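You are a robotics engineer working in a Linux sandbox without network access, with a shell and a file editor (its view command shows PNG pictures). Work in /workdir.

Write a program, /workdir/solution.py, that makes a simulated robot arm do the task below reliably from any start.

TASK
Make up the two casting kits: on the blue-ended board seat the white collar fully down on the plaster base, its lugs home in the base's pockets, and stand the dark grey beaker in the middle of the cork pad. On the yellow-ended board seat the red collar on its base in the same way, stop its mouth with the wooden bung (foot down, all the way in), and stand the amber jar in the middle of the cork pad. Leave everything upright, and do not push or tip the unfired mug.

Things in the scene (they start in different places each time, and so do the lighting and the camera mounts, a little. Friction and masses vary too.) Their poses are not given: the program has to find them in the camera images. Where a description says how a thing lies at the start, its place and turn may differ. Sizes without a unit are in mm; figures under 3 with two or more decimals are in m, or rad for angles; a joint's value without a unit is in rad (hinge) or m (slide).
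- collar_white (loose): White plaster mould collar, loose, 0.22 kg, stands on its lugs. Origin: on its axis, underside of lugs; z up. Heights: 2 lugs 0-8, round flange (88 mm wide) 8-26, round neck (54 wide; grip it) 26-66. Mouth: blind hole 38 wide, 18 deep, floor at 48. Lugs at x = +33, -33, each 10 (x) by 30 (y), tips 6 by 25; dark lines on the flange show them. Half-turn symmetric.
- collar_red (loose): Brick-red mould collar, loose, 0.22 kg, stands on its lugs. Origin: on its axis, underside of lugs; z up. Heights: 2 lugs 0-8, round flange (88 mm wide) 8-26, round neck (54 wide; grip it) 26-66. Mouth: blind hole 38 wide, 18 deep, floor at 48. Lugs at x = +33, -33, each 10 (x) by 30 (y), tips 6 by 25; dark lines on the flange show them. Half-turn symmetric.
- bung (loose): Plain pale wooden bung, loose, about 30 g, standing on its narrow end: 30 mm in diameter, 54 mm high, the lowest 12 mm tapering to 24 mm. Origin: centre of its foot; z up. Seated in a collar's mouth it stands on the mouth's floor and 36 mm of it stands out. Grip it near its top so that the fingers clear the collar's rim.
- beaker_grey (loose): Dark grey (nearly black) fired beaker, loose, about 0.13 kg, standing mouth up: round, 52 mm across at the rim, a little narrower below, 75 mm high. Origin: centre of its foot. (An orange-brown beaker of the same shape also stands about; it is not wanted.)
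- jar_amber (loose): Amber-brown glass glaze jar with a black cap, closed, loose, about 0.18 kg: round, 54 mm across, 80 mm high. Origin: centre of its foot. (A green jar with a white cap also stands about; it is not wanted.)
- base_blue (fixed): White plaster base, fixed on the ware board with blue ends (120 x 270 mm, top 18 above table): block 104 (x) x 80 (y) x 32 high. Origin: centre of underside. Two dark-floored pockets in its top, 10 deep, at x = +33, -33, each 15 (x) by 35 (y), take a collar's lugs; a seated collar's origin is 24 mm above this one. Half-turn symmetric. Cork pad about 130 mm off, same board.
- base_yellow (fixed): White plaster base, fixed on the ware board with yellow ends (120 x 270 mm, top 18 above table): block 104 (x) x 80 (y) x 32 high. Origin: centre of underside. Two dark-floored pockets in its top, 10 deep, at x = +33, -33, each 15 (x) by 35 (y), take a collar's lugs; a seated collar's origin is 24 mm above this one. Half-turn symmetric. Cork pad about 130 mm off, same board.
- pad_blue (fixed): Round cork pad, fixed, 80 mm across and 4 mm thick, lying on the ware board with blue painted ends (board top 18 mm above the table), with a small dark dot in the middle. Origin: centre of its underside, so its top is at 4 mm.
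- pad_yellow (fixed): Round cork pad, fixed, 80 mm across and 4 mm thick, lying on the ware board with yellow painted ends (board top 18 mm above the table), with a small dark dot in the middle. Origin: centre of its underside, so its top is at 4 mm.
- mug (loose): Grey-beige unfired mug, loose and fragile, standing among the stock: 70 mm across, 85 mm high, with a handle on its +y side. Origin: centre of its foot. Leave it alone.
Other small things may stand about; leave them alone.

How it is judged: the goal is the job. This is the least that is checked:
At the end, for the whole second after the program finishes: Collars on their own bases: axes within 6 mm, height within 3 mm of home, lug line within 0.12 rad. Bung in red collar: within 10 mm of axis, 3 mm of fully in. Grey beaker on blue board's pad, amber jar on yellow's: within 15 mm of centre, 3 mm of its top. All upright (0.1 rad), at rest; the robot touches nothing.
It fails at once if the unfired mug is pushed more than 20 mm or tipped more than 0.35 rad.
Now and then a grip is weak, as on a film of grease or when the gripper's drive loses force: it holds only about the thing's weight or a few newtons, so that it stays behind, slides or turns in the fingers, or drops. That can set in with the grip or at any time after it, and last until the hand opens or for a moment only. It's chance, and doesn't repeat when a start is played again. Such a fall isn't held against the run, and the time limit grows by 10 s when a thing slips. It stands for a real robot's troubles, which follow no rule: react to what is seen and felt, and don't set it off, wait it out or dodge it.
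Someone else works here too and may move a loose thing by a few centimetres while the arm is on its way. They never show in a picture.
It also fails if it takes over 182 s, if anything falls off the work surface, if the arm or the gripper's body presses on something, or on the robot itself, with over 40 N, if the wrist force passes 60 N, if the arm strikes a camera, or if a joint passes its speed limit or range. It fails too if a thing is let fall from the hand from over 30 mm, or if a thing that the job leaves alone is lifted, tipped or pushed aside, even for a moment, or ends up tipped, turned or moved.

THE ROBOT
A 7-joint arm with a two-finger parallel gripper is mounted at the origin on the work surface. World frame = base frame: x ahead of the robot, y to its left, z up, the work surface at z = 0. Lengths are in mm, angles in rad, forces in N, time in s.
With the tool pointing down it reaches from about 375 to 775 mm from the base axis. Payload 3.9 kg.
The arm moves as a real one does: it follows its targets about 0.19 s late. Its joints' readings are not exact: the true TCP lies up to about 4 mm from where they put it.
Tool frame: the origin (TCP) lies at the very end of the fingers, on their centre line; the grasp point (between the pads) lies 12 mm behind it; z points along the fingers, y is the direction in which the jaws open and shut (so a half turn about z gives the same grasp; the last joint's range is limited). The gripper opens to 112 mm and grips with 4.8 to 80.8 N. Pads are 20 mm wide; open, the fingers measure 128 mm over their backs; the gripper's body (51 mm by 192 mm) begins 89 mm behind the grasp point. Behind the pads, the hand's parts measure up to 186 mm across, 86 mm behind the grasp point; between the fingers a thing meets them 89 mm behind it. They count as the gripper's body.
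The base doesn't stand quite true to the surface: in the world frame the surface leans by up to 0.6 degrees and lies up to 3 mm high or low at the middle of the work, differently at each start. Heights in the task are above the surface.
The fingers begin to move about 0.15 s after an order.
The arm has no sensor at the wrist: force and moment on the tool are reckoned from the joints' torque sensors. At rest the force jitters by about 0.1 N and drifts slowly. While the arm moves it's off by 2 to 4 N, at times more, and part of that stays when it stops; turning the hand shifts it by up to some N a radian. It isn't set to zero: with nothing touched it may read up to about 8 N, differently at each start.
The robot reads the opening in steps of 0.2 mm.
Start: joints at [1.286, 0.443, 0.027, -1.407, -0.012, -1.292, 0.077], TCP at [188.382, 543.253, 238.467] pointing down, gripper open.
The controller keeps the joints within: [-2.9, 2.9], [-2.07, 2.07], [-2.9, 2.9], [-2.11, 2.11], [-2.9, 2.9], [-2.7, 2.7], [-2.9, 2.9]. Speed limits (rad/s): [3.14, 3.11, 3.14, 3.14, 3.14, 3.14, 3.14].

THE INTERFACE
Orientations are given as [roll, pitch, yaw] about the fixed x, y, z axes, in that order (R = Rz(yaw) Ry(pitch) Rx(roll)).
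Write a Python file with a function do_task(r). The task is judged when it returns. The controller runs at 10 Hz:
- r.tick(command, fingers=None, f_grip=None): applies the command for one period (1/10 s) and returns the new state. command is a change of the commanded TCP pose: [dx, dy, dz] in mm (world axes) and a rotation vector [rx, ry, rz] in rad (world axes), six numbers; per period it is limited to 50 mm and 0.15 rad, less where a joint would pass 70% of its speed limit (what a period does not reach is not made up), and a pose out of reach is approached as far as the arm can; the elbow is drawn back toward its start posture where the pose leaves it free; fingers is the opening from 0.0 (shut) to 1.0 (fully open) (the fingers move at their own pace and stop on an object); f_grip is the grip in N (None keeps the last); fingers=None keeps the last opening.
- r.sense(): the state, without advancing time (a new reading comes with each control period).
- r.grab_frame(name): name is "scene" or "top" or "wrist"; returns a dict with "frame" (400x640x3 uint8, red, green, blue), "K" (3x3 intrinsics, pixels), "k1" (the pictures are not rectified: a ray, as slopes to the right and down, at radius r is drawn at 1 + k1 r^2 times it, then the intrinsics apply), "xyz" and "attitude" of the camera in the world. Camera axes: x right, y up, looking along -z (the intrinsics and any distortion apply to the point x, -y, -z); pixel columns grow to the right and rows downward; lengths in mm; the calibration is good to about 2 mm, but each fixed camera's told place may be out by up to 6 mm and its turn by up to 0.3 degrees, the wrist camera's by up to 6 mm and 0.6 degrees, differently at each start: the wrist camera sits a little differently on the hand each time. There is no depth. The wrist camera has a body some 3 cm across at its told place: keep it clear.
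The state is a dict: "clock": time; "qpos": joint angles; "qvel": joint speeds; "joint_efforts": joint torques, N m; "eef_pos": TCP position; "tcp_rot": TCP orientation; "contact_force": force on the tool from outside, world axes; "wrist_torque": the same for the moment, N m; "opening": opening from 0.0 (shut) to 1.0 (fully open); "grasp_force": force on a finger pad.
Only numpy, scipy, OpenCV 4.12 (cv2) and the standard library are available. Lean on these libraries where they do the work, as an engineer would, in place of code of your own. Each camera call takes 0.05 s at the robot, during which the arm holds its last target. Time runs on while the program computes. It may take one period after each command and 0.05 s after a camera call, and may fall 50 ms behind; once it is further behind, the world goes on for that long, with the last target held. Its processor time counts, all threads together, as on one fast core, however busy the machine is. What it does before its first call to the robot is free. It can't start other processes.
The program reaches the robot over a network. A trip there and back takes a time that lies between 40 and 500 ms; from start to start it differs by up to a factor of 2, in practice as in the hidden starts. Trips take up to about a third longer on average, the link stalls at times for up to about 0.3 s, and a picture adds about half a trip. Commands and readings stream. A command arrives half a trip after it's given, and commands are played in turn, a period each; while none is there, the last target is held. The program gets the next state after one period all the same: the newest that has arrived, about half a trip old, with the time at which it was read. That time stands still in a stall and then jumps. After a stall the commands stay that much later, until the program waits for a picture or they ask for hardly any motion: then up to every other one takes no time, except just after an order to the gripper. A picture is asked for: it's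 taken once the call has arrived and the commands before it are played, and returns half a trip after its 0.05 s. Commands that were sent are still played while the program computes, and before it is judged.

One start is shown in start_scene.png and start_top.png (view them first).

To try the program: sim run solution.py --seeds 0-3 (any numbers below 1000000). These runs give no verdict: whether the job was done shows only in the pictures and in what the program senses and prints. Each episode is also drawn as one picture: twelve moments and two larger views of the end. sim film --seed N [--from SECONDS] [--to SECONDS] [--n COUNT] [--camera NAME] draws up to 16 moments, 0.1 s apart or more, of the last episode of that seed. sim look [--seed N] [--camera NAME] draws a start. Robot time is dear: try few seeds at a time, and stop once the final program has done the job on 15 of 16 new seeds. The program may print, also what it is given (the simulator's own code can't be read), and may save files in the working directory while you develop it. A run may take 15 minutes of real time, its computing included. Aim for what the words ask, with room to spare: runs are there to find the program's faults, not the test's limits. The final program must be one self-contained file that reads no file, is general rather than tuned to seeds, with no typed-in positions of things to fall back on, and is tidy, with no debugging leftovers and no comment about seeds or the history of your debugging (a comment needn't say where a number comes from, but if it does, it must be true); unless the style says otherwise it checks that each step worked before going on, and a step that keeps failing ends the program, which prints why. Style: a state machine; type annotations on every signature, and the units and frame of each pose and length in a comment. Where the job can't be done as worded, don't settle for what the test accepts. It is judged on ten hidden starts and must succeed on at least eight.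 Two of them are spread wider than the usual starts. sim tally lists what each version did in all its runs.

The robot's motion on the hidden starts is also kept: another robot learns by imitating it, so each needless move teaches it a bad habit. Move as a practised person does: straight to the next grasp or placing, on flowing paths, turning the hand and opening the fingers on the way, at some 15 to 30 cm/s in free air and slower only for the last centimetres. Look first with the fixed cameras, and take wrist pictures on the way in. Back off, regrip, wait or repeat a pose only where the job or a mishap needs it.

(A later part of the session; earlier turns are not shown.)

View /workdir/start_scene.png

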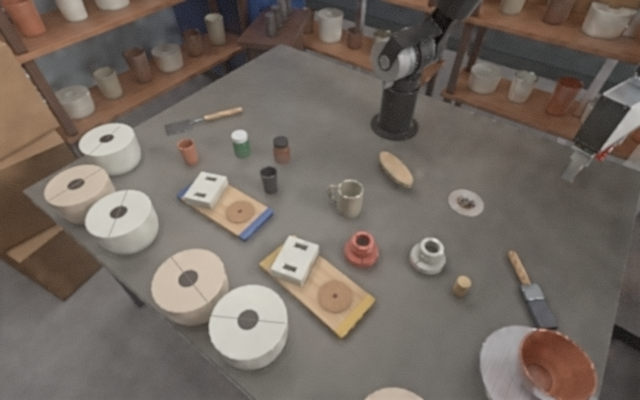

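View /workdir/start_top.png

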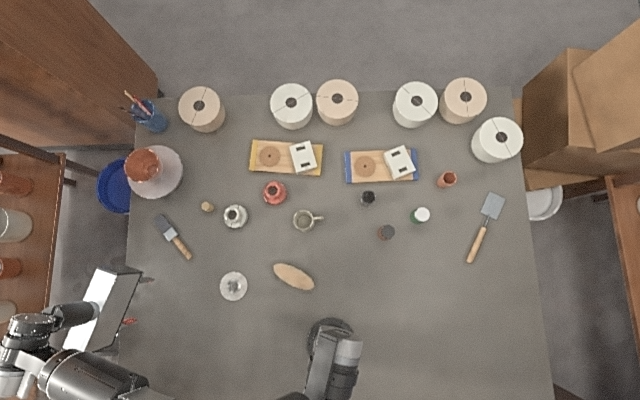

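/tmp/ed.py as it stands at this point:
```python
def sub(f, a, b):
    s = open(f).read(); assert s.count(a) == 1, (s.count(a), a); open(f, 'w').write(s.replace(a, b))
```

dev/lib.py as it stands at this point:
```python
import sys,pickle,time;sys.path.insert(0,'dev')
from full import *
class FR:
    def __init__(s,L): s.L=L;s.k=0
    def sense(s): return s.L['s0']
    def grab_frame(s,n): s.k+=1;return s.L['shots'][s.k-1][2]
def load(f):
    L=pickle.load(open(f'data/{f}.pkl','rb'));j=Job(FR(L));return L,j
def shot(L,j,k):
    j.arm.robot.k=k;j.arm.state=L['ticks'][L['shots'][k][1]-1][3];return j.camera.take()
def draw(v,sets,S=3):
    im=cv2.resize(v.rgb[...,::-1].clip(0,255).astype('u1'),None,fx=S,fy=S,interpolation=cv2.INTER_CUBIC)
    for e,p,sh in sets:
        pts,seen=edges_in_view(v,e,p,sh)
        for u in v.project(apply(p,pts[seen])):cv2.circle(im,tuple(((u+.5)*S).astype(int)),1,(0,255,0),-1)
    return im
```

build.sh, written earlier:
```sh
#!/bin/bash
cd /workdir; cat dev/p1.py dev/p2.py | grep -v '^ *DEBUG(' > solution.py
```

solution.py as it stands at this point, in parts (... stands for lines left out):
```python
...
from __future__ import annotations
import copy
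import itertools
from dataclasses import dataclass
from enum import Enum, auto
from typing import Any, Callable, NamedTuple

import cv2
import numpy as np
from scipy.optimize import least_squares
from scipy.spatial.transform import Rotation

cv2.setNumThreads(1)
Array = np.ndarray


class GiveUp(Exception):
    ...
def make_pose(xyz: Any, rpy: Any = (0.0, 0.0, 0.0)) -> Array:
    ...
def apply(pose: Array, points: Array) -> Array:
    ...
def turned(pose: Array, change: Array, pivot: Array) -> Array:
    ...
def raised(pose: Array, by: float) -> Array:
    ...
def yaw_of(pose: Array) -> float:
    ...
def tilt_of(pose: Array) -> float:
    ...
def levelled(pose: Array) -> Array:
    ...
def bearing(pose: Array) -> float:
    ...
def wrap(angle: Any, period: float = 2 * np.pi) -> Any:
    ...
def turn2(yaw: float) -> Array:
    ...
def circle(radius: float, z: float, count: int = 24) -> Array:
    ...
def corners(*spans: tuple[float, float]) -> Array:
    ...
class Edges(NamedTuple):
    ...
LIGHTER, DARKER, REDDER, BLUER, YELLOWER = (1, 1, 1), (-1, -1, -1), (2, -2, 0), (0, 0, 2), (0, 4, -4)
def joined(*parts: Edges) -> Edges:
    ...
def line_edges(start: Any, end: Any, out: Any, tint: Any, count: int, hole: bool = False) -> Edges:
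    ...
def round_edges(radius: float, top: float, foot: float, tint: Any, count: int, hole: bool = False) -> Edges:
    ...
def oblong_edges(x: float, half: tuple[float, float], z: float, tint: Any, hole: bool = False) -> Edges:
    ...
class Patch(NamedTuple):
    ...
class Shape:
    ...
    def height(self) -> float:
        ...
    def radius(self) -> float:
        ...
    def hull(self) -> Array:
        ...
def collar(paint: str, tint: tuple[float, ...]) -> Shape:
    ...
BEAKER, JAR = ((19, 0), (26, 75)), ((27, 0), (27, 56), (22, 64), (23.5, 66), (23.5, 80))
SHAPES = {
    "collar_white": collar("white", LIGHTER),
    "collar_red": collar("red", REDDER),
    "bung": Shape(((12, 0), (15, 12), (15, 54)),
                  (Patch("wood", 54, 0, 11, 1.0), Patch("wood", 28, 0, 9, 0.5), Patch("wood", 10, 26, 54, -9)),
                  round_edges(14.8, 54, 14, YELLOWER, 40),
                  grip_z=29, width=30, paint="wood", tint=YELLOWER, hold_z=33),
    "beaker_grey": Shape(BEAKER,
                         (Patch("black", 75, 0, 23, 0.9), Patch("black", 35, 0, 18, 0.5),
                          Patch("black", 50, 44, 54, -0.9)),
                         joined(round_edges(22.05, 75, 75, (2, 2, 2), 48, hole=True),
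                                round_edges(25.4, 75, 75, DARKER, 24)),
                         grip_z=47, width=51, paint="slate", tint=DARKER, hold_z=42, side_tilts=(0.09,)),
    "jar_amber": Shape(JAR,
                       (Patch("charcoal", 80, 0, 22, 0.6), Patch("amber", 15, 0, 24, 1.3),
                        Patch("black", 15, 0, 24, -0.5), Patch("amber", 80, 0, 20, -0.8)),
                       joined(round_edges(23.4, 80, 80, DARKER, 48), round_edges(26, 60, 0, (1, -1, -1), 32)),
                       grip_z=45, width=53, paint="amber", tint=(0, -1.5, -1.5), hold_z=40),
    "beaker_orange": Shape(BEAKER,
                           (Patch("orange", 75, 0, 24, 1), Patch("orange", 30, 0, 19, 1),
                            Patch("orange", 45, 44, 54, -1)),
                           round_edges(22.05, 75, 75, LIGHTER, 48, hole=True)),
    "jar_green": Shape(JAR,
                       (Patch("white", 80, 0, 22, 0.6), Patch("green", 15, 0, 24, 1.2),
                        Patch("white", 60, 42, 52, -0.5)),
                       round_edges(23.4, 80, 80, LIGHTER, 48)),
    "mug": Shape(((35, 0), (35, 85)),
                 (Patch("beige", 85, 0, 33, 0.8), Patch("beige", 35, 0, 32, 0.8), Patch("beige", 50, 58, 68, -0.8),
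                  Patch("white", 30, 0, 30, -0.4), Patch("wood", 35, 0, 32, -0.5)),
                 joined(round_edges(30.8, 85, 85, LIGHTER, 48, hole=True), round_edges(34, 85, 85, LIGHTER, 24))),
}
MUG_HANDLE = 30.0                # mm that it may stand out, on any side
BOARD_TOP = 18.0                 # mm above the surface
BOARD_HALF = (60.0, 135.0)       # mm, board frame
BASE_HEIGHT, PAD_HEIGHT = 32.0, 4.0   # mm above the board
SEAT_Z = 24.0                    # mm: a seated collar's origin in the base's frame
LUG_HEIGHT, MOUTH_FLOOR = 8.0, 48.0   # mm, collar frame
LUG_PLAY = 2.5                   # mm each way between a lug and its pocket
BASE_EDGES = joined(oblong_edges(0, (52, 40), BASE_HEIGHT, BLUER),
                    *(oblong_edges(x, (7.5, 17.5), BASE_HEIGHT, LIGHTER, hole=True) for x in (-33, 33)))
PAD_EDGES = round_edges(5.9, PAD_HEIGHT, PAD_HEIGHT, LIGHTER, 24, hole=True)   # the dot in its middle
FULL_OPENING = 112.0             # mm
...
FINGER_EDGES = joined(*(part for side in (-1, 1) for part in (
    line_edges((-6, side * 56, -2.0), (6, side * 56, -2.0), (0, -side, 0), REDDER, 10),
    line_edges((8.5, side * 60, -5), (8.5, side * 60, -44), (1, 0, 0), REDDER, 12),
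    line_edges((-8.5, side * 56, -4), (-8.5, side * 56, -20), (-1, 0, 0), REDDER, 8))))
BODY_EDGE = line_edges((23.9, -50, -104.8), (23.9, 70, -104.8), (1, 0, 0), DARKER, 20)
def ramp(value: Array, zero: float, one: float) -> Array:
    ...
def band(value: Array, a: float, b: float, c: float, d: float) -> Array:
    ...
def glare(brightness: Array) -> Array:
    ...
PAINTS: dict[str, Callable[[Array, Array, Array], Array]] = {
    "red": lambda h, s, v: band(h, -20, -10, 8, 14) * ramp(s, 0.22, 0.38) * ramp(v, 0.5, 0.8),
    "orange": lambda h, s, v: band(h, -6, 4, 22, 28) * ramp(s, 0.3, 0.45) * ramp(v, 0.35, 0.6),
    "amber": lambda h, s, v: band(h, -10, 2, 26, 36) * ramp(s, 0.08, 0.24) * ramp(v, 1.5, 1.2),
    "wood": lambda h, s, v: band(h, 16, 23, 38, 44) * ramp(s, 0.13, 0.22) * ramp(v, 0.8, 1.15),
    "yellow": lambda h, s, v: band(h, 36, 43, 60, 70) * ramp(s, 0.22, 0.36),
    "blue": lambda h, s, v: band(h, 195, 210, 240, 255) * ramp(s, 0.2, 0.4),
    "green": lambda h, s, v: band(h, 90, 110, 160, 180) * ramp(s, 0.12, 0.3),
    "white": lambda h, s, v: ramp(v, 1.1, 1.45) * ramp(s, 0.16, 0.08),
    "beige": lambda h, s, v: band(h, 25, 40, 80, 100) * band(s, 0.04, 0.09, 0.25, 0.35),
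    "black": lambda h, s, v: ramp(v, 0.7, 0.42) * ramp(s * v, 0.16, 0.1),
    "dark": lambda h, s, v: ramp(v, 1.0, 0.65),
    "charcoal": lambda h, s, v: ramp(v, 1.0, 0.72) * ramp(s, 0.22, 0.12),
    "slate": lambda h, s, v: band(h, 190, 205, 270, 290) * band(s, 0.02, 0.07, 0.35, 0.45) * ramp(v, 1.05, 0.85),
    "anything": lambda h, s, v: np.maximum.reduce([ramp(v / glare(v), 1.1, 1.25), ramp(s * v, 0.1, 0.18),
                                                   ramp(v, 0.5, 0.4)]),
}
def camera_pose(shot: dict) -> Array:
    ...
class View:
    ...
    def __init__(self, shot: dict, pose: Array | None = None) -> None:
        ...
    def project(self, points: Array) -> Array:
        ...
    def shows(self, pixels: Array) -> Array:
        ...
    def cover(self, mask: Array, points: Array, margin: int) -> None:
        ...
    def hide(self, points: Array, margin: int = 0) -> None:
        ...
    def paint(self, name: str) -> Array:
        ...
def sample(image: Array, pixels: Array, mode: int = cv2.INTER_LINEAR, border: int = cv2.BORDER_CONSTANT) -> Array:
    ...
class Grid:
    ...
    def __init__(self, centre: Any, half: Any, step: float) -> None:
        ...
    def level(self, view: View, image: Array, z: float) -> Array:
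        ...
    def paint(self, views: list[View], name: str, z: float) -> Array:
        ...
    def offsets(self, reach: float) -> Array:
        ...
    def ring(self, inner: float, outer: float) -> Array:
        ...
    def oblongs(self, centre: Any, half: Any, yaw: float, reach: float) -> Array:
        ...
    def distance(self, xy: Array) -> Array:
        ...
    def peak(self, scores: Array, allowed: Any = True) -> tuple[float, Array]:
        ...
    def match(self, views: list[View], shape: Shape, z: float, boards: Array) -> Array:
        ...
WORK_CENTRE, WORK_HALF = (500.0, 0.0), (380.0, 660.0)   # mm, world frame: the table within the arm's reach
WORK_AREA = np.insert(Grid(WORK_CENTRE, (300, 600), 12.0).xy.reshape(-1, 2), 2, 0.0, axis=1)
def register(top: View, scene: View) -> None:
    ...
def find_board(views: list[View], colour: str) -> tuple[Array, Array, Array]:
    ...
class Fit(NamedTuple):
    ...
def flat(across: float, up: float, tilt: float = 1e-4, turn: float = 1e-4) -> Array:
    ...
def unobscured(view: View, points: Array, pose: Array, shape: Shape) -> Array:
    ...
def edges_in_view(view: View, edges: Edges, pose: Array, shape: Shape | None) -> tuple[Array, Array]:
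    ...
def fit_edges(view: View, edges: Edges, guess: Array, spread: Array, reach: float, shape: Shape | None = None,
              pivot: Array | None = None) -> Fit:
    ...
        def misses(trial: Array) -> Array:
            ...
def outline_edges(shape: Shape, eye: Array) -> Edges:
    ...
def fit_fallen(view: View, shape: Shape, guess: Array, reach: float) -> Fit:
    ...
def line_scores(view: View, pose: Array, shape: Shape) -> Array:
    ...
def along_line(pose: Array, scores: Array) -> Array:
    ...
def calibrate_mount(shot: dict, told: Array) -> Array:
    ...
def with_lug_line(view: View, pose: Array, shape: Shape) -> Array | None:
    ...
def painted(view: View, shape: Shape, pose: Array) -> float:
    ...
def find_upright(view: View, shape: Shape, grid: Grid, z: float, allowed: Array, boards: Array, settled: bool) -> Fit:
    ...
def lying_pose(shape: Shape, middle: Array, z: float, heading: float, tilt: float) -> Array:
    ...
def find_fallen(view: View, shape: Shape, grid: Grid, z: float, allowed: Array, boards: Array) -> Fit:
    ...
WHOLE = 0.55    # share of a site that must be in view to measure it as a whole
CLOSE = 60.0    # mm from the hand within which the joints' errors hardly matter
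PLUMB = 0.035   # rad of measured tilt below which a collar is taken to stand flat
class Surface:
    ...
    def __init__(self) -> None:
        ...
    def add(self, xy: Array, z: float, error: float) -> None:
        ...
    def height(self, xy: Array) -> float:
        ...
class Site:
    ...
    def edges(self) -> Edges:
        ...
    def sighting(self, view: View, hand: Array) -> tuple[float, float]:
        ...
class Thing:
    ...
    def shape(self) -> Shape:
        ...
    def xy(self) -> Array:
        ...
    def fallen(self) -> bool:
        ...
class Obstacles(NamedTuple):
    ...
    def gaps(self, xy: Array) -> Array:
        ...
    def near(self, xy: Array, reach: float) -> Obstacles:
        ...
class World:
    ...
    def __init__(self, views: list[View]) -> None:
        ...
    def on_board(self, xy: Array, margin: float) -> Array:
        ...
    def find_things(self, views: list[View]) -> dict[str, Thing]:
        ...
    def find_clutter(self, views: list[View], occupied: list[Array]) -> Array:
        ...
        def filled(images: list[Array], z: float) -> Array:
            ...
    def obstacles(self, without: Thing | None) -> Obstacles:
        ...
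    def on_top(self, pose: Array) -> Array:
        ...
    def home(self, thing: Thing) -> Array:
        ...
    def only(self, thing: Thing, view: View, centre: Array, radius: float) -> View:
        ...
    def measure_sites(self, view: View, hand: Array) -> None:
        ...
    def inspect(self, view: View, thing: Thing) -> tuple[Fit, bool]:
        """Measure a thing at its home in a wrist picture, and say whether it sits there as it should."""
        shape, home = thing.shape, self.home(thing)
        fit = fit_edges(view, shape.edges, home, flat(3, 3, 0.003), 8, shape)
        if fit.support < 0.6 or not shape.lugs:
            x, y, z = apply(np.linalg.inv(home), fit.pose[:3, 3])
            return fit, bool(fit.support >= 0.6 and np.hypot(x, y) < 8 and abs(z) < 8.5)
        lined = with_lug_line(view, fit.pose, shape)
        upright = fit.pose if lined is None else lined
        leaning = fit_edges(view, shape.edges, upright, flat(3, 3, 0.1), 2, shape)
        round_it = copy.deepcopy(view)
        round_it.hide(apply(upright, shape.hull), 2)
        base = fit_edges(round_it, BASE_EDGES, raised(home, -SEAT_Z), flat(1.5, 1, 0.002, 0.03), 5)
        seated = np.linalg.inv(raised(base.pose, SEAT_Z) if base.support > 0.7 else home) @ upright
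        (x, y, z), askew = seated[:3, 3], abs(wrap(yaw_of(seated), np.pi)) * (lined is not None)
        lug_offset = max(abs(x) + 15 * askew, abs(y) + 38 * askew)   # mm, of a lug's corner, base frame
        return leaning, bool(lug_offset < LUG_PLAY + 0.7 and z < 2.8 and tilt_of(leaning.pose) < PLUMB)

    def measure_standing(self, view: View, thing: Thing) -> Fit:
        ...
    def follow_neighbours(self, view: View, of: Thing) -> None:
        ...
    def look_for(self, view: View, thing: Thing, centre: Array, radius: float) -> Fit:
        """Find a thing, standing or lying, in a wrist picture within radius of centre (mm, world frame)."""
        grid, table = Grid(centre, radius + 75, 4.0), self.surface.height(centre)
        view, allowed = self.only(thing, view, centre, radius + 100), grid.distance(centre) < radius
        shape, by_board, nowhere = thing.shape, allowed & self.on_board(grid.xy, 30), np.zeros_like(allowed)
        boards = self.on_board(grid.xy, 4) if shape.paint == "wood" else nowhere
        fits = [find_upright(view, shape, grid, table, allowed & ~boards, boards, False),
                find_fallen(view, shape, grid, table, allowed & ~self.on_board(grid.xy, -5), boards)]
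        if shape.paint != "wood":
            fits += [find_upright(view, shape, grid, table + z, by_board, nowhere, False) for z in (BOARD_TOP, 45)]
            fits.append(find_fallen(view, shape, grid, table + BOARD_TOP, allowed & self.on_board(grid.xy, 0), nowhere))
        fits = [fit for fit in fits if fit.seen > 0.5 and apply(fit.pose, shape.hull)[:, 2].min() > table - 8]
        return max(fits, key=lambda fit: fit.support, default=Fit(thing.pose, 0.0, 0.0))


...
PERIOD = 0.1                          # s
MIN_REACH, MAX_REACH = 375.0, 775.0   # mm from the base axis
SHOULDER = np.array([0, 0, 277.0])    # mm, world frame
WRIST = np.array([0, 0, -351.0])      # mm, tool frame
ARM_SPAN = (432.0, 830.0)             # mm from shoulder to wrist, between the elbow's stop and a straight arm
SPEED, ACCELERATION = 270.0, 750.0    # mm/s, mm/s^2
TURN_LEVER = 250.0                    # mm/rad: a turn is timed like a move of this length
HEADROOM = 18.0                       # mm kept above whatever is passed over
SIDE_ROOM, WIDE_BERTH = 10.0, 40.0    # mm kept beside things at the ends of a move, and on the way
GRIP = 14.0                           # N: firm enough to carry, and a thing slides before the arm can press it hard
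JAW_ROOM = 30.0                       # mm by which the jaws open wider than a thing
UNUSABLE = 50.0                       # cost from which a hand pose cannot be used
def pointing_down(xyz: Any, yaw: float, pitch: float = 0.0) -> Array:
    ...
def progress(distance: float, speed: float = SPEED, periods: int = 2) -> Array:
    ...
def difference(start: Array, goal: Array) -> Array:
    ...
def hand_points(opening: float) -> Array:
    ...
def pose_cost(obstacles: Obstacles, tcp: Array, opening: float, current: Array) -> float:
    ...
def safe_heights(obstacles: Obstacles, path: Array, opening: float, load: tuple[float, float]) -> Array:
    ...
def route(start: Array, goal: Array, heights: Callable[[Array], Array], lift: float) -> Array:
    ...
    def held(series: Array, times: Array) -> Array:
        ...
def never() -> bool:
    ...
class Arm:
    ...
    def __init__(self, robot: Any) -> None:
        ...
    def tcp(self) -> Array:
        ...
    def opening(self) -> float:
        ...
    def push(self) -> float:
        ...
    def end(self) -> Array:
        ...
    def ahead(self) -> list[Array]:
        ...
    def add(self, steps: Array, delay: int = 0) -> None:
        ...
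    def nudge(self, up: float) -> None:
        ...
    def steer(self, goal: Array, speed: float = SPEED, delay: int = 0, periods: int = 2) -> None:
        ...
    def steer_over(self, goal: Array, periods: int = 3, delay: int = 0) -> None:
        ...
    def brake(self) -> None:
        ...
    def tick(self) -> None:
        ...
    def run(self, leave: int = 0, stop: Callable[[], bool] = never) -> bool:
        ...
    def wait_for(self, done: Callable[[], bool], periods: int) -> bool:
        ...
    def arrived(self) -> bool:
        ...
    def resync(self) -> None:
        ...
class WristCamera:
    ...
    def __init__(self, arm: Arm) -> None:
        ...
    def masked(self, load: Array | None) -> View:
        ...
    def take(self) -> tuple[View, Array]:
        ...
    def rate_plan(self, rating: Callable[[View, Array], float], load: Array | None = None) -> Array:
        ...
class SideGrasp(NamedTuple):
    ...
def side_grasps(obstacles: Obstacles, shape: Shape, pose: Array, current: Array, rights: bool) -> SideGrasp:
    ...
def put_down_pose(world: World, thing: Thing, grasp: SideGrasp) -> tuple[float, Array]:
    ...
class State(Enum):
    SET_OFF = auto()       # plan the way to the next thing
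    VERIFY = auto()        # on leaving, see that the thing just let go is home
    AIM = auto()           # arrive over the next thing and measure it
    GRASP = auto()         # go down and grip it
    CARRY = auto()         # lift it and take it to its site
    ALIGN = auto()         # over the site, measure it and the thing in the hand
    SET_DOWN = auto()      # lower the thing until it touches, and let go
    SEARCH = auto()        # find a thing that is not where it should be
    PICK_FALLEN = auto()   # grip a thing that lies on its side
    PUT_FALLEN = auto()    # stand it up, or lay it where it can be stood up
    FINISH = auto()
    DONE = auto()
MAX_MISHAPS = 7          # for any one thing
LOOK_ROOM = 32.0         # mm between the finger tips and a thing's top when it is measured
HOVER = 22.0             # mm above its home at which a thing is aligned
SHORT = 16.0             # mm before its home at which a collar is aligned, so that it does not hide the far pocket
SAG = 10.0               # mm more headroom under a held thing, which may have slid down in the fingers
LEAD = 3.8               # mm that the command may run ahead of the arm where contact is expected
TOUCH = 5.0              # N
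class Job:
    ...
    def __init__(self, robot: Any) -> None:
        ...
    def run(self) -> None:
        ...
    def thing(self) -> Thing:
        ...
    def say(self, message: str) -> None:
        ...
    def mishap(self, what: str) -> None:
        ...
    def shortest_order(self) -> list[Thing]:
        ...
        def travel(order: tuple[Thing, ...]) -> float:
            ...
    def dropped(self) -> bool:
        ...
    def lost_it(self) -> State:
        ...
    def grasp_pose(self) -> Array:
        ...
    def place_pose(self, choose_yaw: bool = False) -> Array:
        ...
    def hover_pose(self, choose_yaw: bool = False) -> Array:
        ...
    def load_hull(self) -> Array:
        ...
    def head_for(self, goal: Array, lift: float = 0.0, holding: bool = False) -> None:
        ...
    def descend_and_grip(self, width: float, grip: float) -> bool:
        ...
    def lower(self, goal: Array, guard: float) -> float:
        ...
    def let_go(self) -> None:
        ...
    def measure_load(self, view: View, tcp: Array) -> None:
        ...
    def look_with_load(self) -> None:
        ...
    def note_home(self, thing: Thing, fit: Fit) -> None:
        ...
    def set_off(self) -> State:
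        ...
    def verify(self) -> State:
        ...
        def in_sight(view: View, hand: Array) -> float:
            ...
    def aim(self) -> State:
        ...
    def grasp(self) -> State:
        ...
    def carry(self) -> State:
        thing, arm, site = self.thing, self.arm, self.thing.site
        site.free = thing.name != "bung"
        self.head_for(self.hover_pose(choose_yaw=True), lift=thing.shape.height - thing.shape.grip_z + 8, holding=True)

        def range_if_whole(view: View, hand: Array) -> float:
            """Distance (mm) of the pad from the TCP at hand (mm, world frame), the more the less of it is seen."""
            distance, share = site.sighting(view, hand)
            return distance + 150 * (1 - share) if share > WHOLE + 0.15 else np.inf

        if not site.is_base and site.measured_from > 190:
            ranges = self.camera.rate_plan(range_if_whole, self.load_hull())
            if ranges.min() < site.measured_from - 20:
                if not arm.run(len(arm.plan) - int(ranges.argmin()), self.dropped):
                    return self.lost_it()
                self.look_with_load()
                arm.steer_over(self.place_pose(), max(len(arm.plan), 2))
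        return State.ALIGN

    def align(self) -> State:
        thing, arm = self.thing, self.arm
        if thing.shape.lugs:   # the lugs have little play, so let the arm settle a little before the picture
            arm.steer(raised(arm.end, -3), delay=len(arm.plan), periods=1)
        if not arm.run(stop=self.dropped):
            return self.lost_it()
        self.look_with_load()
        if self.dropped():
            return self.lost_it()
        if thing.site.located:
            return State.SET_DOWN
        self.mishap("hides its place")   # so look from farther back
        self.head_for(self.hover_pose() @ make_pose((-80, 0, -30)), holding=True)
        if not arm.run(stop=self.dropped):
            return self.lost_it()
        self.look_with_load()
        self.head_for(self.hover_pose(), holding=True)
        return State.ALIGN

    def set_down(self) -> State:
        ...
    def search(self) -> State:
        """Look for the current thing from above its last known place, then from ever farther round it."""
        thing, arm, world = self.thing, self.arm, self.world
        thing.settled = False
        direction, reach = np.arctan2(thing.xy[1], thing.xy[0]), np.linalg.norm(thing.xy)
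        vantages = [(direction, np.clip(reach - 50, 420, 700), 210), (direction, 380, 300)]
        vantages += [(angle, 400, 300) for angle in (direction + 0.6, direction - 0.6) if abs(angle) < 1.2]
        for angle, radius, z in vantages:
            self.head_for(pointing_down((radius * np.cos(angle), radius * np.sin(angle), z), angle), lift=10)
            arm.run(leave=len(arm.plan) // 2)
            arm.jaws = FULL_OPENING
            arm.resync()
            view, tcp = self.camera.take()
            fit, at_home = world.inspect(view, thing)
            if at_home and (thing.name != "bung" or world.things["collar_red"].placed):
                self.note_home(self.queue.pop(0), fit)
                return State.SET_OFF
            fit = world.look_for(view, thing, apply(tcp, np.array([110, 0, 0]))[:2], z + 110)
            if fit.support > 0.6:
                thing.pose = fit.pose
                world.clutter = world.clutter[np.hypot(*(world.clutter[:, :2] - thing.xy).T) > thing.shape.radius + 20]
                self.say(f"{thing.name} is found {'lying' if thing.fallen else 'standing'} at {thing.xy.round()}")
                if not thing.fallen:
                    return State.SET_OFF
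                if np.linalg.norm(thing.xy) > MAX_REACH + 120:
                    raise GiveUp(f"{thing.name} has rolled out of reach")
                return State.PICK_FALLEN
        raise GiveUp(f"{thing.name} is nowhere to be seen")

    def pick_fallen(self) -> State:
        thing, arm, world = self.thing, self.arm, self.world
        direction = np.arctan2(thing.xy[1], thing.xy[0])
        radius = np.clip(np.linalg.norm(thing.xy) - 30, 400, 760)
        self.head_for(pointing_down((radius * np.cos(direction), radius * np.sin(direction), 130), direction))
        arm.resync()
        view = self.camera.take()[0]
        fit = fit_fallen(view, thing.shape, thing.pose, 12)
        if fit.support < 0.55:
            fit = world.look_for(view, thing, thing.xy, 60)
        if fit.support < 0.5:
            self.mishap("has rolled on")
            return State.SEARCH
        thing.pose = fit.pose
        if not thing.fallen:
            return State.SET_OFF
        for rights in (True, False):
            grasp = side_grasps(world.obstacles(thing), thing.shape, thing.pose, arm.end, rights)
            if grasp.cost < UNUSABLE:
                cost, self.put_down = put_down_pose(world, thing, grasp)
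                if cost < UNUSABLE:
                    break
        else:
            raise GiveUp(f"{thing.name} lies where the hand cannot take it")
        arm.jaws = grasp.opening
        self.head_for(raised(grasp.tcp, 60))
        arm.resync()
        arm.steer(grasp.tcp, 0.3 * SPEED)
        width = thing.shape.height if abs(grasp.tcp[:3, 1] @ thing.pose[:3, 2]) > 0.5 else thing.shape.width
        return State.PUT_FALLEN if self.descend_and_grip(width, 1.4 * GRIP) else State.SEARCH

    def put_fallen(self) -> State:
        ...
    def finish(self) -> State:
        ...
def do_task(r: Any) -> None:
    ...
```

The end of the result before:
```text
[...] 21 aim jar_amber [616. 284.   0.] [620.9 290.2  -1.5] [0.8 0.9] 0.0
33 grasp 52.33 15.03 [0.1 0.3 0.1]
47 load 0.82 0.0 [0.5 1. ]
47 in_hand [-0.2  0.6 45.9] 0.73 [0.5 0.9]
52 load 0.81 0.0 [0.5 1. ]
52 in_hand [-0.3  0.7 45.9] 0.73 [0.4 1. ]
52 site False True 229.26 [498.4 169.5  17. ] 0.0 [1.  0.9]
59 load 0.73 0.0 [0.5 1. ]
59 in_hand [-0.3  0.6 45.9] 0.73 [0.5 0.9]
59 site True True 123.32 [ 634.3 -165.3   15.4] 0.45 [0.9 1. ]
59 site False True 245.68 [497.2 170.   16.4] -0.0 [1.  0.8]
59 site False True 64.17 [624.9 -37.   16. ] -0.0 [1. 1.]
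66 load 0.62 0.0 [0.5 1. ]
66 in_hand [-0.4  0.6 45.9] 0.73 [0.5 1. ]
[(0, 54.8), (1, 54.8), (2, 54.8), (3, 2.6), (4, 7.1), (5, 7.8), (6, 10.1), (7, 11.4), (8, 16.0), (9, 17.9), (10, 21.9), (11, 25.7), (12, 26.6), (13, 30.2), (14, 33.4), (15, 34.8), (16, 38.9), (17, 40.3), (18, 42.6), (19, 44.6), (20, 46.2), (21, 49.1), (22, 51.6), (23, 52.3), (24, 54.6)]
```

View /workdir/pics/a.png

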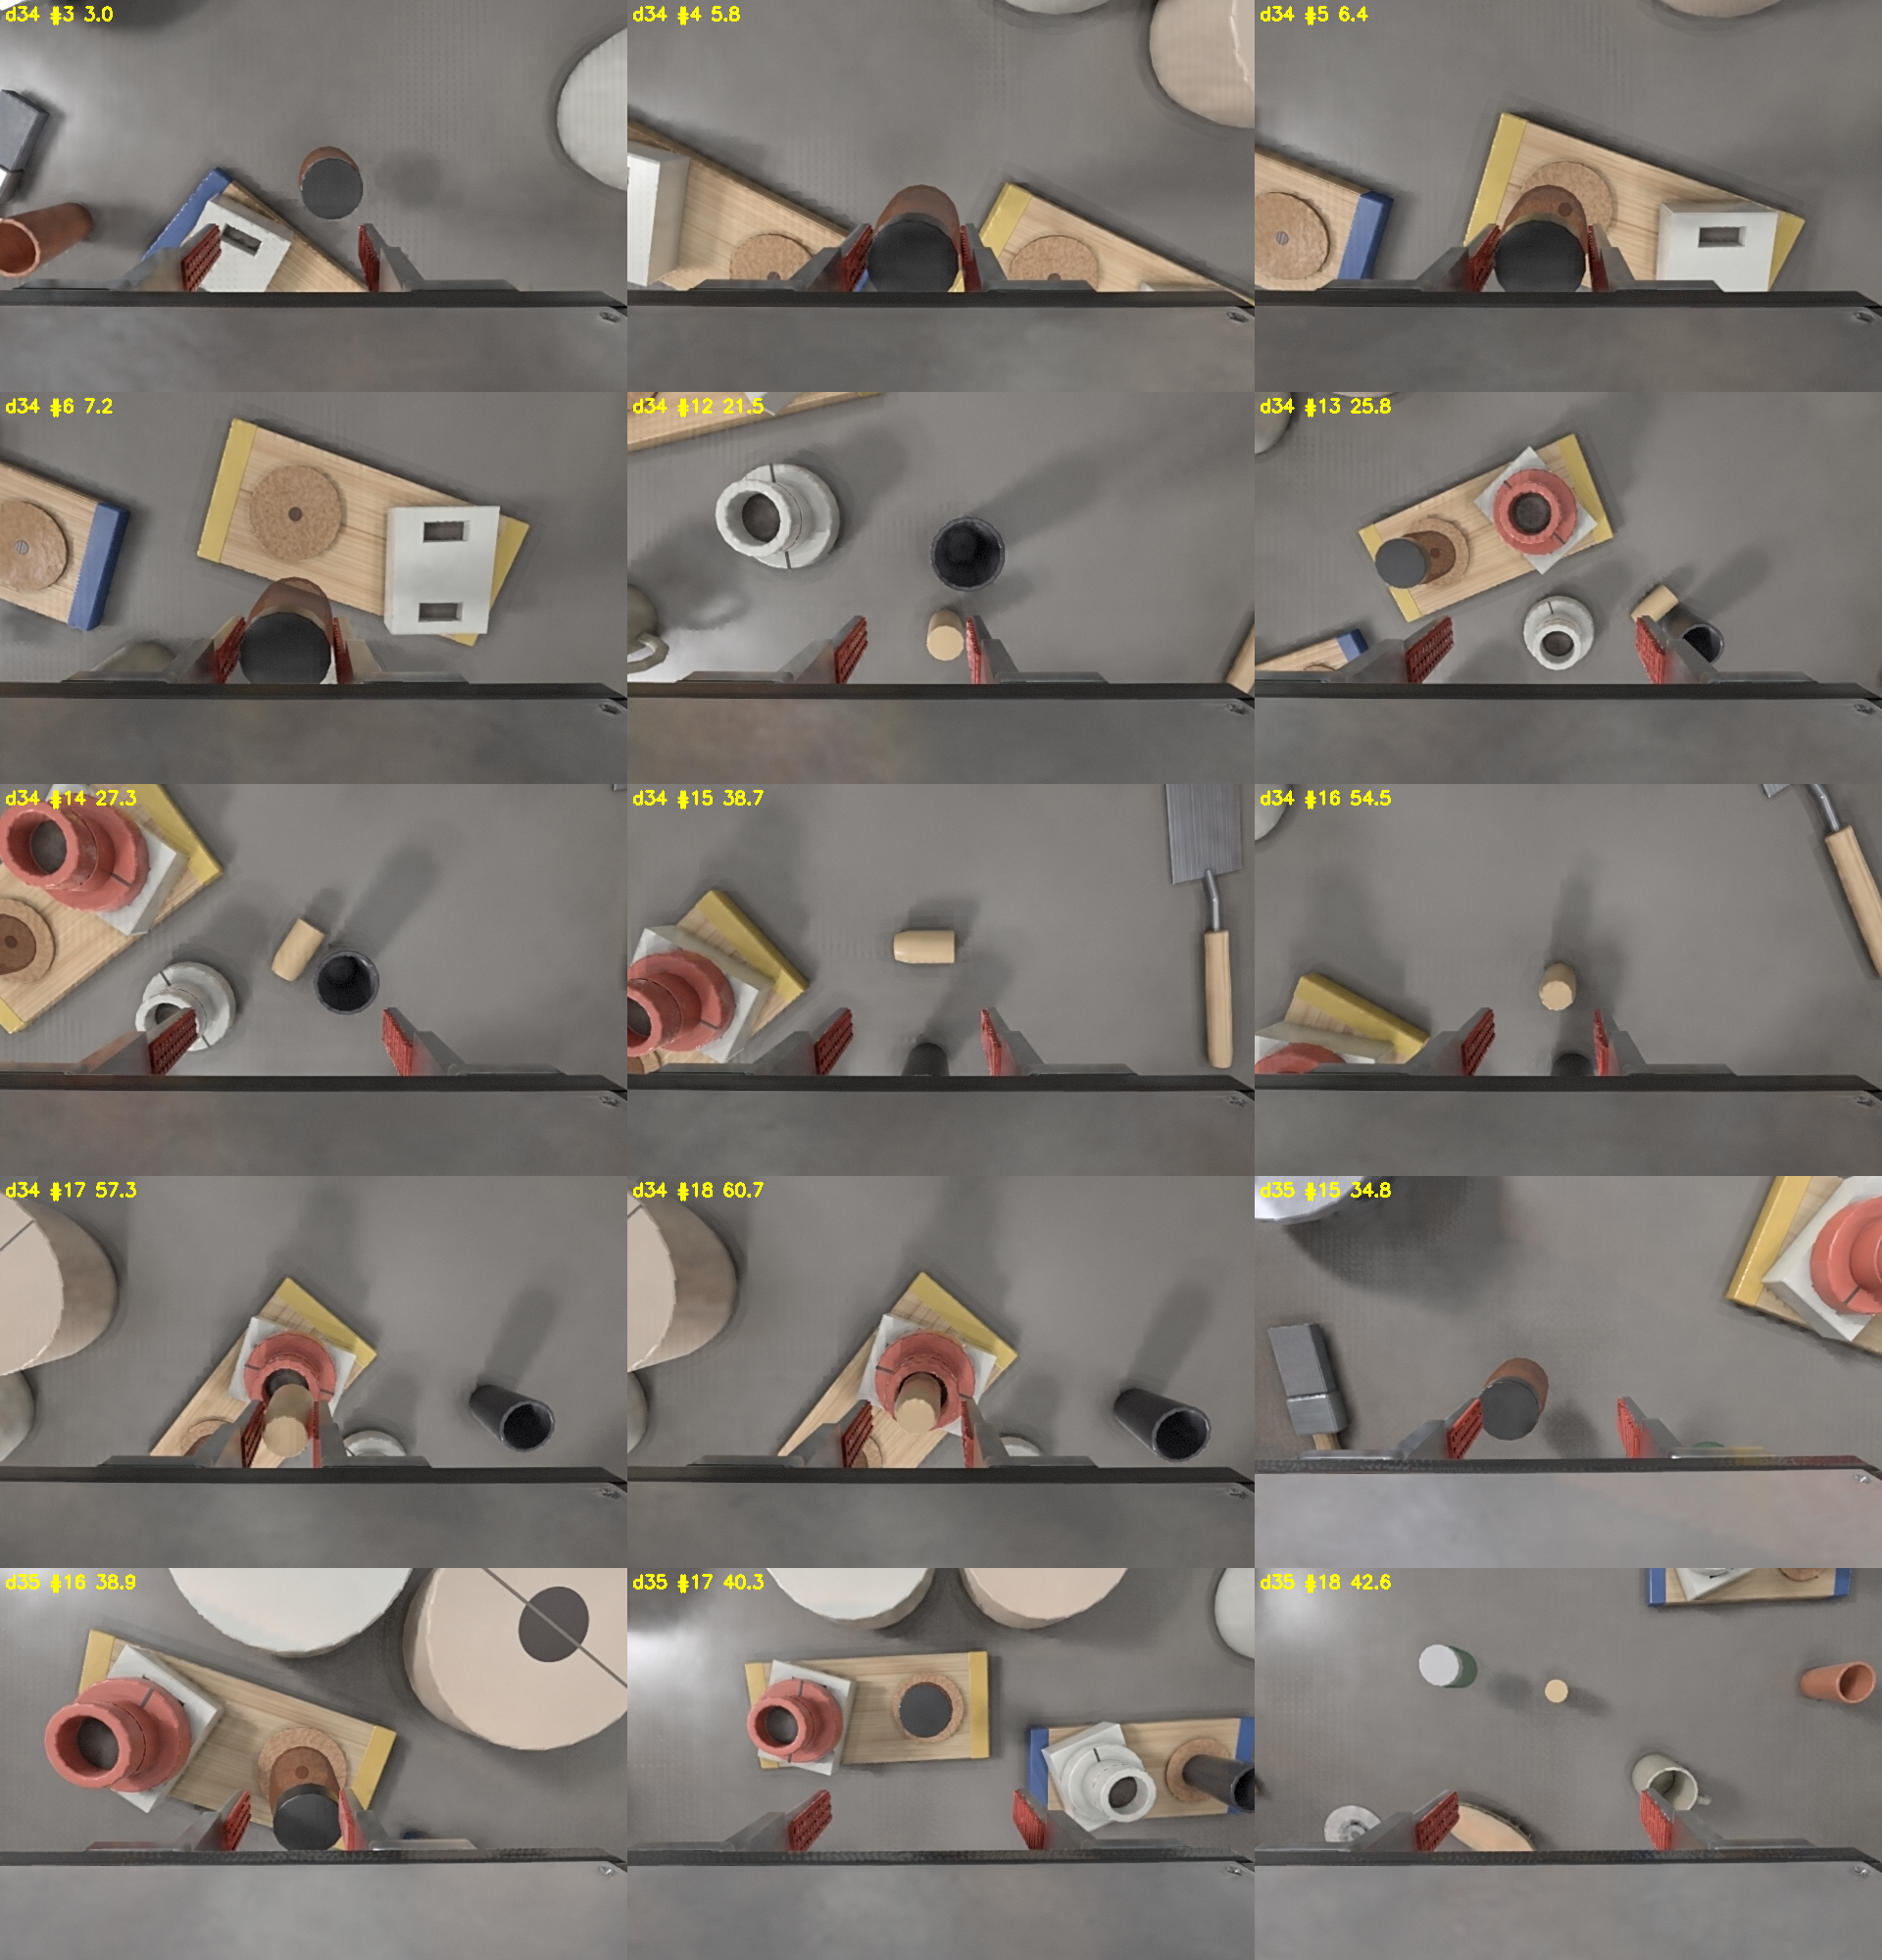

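```bash
cd /workdir && cat > /tmp/e13.py <<'EOF'
import sys,re; sys.path.insert(0,'/tmp')
from ed import sub
p1,p2='dev/p1.py','dev/p2.py'
def cut(f,a,b,new):
    s=open(f).read();i=s.index(a);j=s.index(b,i);open(f,'w').write(s[:i]+new+s[j:])
sub(p2,'''        fit = fit_fallen(view, thing.shape, thing.pose, 12)
''','''        end_for_end = thing.pose @ make_pose((0, 0, thing.shape.height), (np.pi, 0, 0))
        fit = max((fit_fallen(view, thing.shape, pose, 12) for pose in (thing.pose, end_for_end)),
                  key=lambda fit: fit.support)
''')
sub(p2,"> table - 8]","> table - 16]")
sub(p2,'''        if fit.support < 0.6 or not shape.lugs:
            x, y, z = apply(np.linalg.inv(home), fit.pose[:3, 3])
            DEBUG("verify", np.array([x, y, z]), 0.0, fit[1:])
            return fit, bool(fit.support >= 0.6 and np.hypot(x, y) < 8 and abs(z) < 8.5)
''','''        if fit.seen < 0.4 or fit.support < 0.6:
            DEBUG("verify", fit[1:])
            return fit._replace(support=0.0), False
        if not shape.lugs:   # a picture tells its height the less well the farther off the camera is
            x, y, z = apply(np.linalg.inv(home), fit.pose[:3, 3])
            DEBUG("verify", np.array([x, y, z]), 0.0, fit[1:])
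            return fit, bool(np.hypot(x, y) < 8 and abs(z) < 0.04 * (view.pose[2, 3] - home[2, 3] - shape.height / 2))
''')
sub(p2,'''                if not thing.fallen:
                    return State.SET_OFF
                if np''','''                if not thing.fallen:
                    thing.settled = tilt_of(fit.pose) < PLUMB and not world.on_board(thing.xy, thing.shape.radius)
                    return State.SET_OFF
                if np''')
sub(p2,'''            ranges = self.camera.rate_plan(range_if_whole, self.load_hull())
''','''            ranges = maximum_filter1d(self.camera.rate_plan(range_if_whole, self.load_hull()), 3)
''')
sub(p1,"from scipy.optimize","from scipy.ndimage import maximum_filter1d\nfrom scipy.optimize")
sub(p2,'''                arm.steer_over(self.place_pose(), max(len(arm.plan), 2))
''','''                arm.steer_over(self.place_pose(), max(len(arm.plan), 2))
        if not site.is_base and not site.located:   # stop short, or the thing would hide the pad's dot
            self.head_for(self.hover_pose() @ make_pose((-40, 0, 0)), holding=True)
''')
cut(p2,'''        if not arm.run(stop=self.dropped):
            return self.lost_it()
        self.look_with_load()
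        self.head_for(self.hover_pose(), holding=True)
''',"        return State.ALIGN\n\n    def set_down","")
EOF
python3 /tmp/e13.py; dev/build.sh; python3 -m pyflakes solution.py; awk 'length>120{print FILENAME": "FNR": "length}' solution.py; cat dev/p1.py dev/p2.py dev/tail.py > dev/full.py
cat > dev/t37.py <<'EOF'
from lib import *
import full,glob
full.DEBUG=lambda *a:None
for f in('d21','d34','d37'):
    L,j=load(f);N=L['notes']
    for i,a in N:
        if a[0]=='refit':
            k=max(k for k,s in enumerate(L['shots']) if s[1]<=i and s[0]=='wrist');v,_=shot(L,j,k);sh=SHAPES[dict(d21='beaker_grey',d34='bung',d37='jar_amber')[f]]
            p=make_pose(a[1],(0,np.arccos(a[2][2]),np.arctan2(a[2][1],a[2][0])));q=p@make_pose((0,0,sh.height),(np.pi,0,0))
            print(f,k,[round(fit_fallen(v,sh,x,12).support,2) for x in(p,q)])
for f,k,n,p,ax in(('d14',14,'jar_amber',(651.45,168.27,45.53),(.05,1,-.02)),('d15',5,'beaker_grey',(465.66,322.61,21.78),(-.87,.49,.02)),('d12',18,'collar_white',(392.28,208.27,47.1),(-.52,.79,-.32))):
    L,j=load(f);v,_=shot(L,j,k);sh=SHAPES[n];p=make_pose(p,(0,np.arccos(ax[2]),np.arctan2(ax[1],ax[0])));q=p@make_pose((0,0,sh.height),(np.pi,0,0))
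    print(f,k,[round(fit_fallen(v,sh,x,12).support,2) for x in(p,q)])
EOF
python3 dev/t37.py; grep -n "def carry" -A 75 solution.py
```

```text
d21 11 [0.77, 0.46]
d21 12 [0.81, 0.31]
d34 14 [0.88, 1.0]
d34 15 [0.89, 1.0]
d37 17 [0.9, 0.67]
d37 18 [0.86, 0.59]
d14 14 [0.89, 0.7]
d15 5 [0.83, 0.41]
d12 18 [0.81, 0.3]
1556:    def carry(self) -> State:
1557-        thing, arm, site = self.thing, self.arm, self.thing.site
1558-        site.free = thing.name != "bung"
1559-        self.head_for(self.hover_pose(choose_yaw=True), lift=thing.shape.height - thing.shape.grip_z + 8, holding=True)
1560-
1561-        def range_if_whole(view: View, hand: Array) -> float:
1562-            """Distance (mm) of the pad from the TCP at hand (mm, world frame), the more the less of it is seen."""
1563-            distance, share = site.sighting(view, hand)
1564-            return distance + 150 * (1 - share) if share > WHOLE + 0.15 else np.inf
1565-
1566-        if not site.is_base and site.measured_from > 190:
1567-            ranges = maximum_filter1d(self.camera.rate_plan(range_if_whole, self.load_hull()), 3)
1568-            if ranges.min() < site.measured_from - 20:
1569-                if not arm.run(len(arm.plan) - int(ranges.argmin()), self.dropped):
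1570-                    return self.lost_it()
1571-                self.look_with_load()
1572-                arm.steer_over(self.place_pose(), max(len(arm.plan), 2))
1573-        if not site.is_base and not site.located:   # stop short, or the thing would hide the pad's dot
1574-            self.head_for(self.hover_pose() @ make_pose((-40, 0, 0)), holding=True)
1575-        return State.ALIGN
1576-
1577-    def align(self) -> State:
1578-        thing, arm = self.thing, self.arm
1579-        if thing.shape.lugs:   # the lugs have little play, so let the arm settle a little before the picture
1580-            arm.steer(raised(arm.end, -3), delay=len(arm.plan), periods=1)
1581-        if not arm.run(stop=self.dropped):
1582-            return self.lost_it()
1583-        self.look_with_load()
1584-        if self.dropped():
1585-            return self.lost_it()
1586-        if thing.site.located:
1587-            return State.SET_DOWN
1588-        self.mishap("hides its place")   # so look from farther back
1589-        self.head_for(self.hover_pose() @ make_pose((-80, 0, -30)), holding=True)
1590-        return State.ALIGN
1591-
1592-    def set_down(self) -> State:
1593-        thing, arm = self.thing, self.arm
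1594-        goal = self.place_pose()
1595-        arm.steer_over(goal)
1596-        if np.linalg.norm(arm.plan.sum(axis=0) * (1, 1, 1, 60, 60, 60)) > 8:   # too far to do all of it on the way down
1597-            arm.run(leave=2 * thing.shape.lugs, stop=self.dropped)
1598-        proud = self.lower(goal, 10 if thing.shape.lugs else 4)
1599-        if self.dropped():
1600-            return self.lost_it()
1601-        if thing.site.is_base and proud > 6 and not self.second_try:
1602-            self.mishap(f"touched down {proud:.0f} mm high")
1603-            self.second_try = True
1604-            arm.steer(raised(goal, HOVER + proud), 0.4 * SPEED)
1605-            arm.steer_over(self.hover_pose(), delay=len(arm.plan) - 1)
1606-            return State.ALIGN
1607-        self.let_go()
1608-        thing.pose, thing.placed, thing.settled, thing.site.free = self.world.home(thing), True, False, False
1609-        self.unverified.append(self.queue.pop(0))
1610-        return State.SET_OFF
1611-
1612-    def search(self) -> State:
1613-        """Look for the current thing from above its last known place, then from ever farther round it."""
1614-        thing, arm, world = self.thing, self.arm, self.world
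1615-        thing.settled = False
1616-        direction, reach = np.arctan2(thing.xy[1], thing.xy[0]), np.linalg.norm(thing.xy)
1617-        vantages = [(direction, np.clip(reach - 50, 420, 700), 210), (direction, 380, 300)]
1618-        vantages += [(angle, 400, 300) for angle in (direction + 0.6, direction - 0.6) if abs(angle) < 1.2]
1619-        for angle, radius, z in vantages:
1620-            self.head_for(pointing_down((radius * np.cos(angle), radius * np.sin(angle), z), angle), lift=10)
1621-            arm.run(leave=len(arm.plan) // 2)
1622-            arm.jaws = FULL_OPENING
1623-            arm.resync()
1624-            view, tcp = self.camera.take()
1625-            fit, at_home = world.inspect(view, thing)
1626-            if at_home and (thing.name != "bung" or world.things["collar_red"].placed):
1627-                self.note_home(self.queue.pop(0), fit)
1628-                return State.SET_OFF
1629-            fit = world.look_for(view, thing, apply(tcp, np.array([110, 0, 0]))[:2], z + 110)
1630-            if fit.support > 0.6:
1631-                thing.pose = fit.pose
```

```bash
cd /workdir && md5sum solution.py && sim run solution.py --seeds 200-203
```

```text
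893d8deefff7996c333866d18f00f6a5  solution.py
seed 200: ran (43.47 s, 0.57 s of it while the program computed)
  peaks (forces smoothed over 0.04 s; joint_speed as a share of its limit): {'wrist_N': 26.03, 'joint_speed': 0.31}
  printed:
      9.5 s  collar_white is home
     13.2 s  collar_red slipped out of the fingers
     21.0 s  collar_red is home
     27.8 s  jar_amber is home
     34.5 s  bung is home
     41.8 s  beaker_grey is home
     42.1 s  both kits are made up
seed 201: ran (42.69 s, 0.53 s of it while the program computed)
  peaks (forces smoothed over 0.04 s; joint_speed as a share of its limit): {'wrist_N': 23.48, 'joint_speed': 0.21}
  printed:
     10.5 s  collar_white is home
     18.1 s  beaker_grey is home
     27.2 s  collar_red is home
     34.6 s  jar_amber is home
     40.8 s  bung is home
     41.3 s  both kits are made up
seed 202: ran (46.53 s, 0.53 s of it while the program computed)
  peaks (forces smoothed over 0.04 s; joint_speed as a share of its limit): {'wrist_N': 19.82, 'joint_speed': 0.29}
  printed:
     10.4 s  collar_white is home
     14.5 s  collar_red slipped out of the fingers
     22.4 s  collar_red is home
     29.3 s  jar_amber is home
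     35.6 s  beaker_grey is home
     44.8 s  bung is home
     45.2 s  both kits are made up
seed 203: ran (38.99 s, 0.56 s of it while the program computed)
  peaks (forces smoothed over 0.04 s; joint_speed as a share of its limit): {'wrist_N': 26.14, 'joint_speed': 0.36}; upsets: ['collar_white was moved 23 mm at 2.5 s']
  printed:
      7.9 s  beaker_grey is home
     12.7 s  collar_white has shifted in the fingers
     15.5 s  collar_white is home
     23.8 s  collar_red is home
     30.7 s  jar_amber is home
     37.3 s  bung is home
     37.6 s  both kits are made up
seed 200 drawn, picture: /workdir/pics/film_106_200.png
seed 201 drawn, picture: /workdir/pics/film_106_201.png
seed 202 drawn, picture: /workdir/pics/film_106_202.png
seed 203 drawn, picture: /workdir/pics/film_106_203.png
4 run
```

```bash
cd /workdir && md5sum solution.py && sim run solution.py --seeds 204-207 2>&1 | tail -60; ls pics | grep _20
```

```text
893d8deefff7996c333866d18f00f6a5  solution.py
seed 204: ran (43.88 s, 0.53 s of it while the program computed)
  peaks (forces smoothed over 0.04 s; joint_speed as a share of its limit): {'wrist_N': 24.22, 'joint_speed': 0.29}
  printed:
      9.7 s  beaker_grey is home
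     17.8 s  collar_red is home
     26.3 s  jar_amber is home
     34.7 s  collar_white is home
     42.0 s  bung is home
     42.5 s  both kits are made up
seed 205: ran (42.83 s, 0.53 s of it while the program computed)
  peaks (forces smoothed over 0.04 s; joint_speed as a share of its limit): {'wrist_N': 24.25, 'joint_speed': 0.32}; upsets: ['collar_white was moved 21 mm at 5.1 s']
  printed:
      9.1 s  beaker_grey is home
     16.8 s  collar_white is home
     25.3 s  jar_amber is home
     33.9 s  collar_red is home
     41.1 s  bung is home
     41.5 s  both kits are made up
seed 206: ran (43.38 s, 0.55 s of it while the program computed)
  peaks (forces smoothed over 0.04 s; joint_speed as a share of its limit): {'wrist_N': 27.55, 'joint_speed': 0.28}; upsets: ['collar_white was moved 22 mm at 2.8 s']
  printed:
     10.3 s  collar_white is home
     17.6 s  jar_amber is home
     27.3 s  collar_red is home
     34.2 s  beaker_grey is home
     41.6 s  bung is home
     42.0 s  both kits are made up
seed 207: ran (40.36 s, 0.57 s of it while the program computed)
  peaks (forces smoothed over 0.04 s; joint_speed as a share of its limit): {'wrist_N': 21.44, 'joint_speed': 0.38}; upsets: ['collar_white was moved 16 mm at 2.7 s']
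  printed:
      8.2 s  beaker_grey is home
     16.1 s  collar_white is home
     21.4 s  collar_red has shifted in the fingers
     24.8 s  collar_red is home
     32.1 s  jar_amber is home
     38.6 s  bung is home
     39.0 s  both kits are made up
seed 204 drawn, picture: /workdir/pics/film_110_204.png
seed 205 drawn, picture: /workdir/pics/film_110_205.png
seed 206 drawn, picture: /workdir/pics/film_110_206.png
seed 207 drawn, picture: /workdir/pics/film_110_207.png
4 run
film_106_200.png
film_106_201.png
film_106_202.png
film_106_203.png
film_110_204.png
film_110_205.png
film_110_206.png
film_110_207.png
film_20_5.png
film_20_6.png
film_52_20.png
```

View /workdir/pics/film_106_200.png

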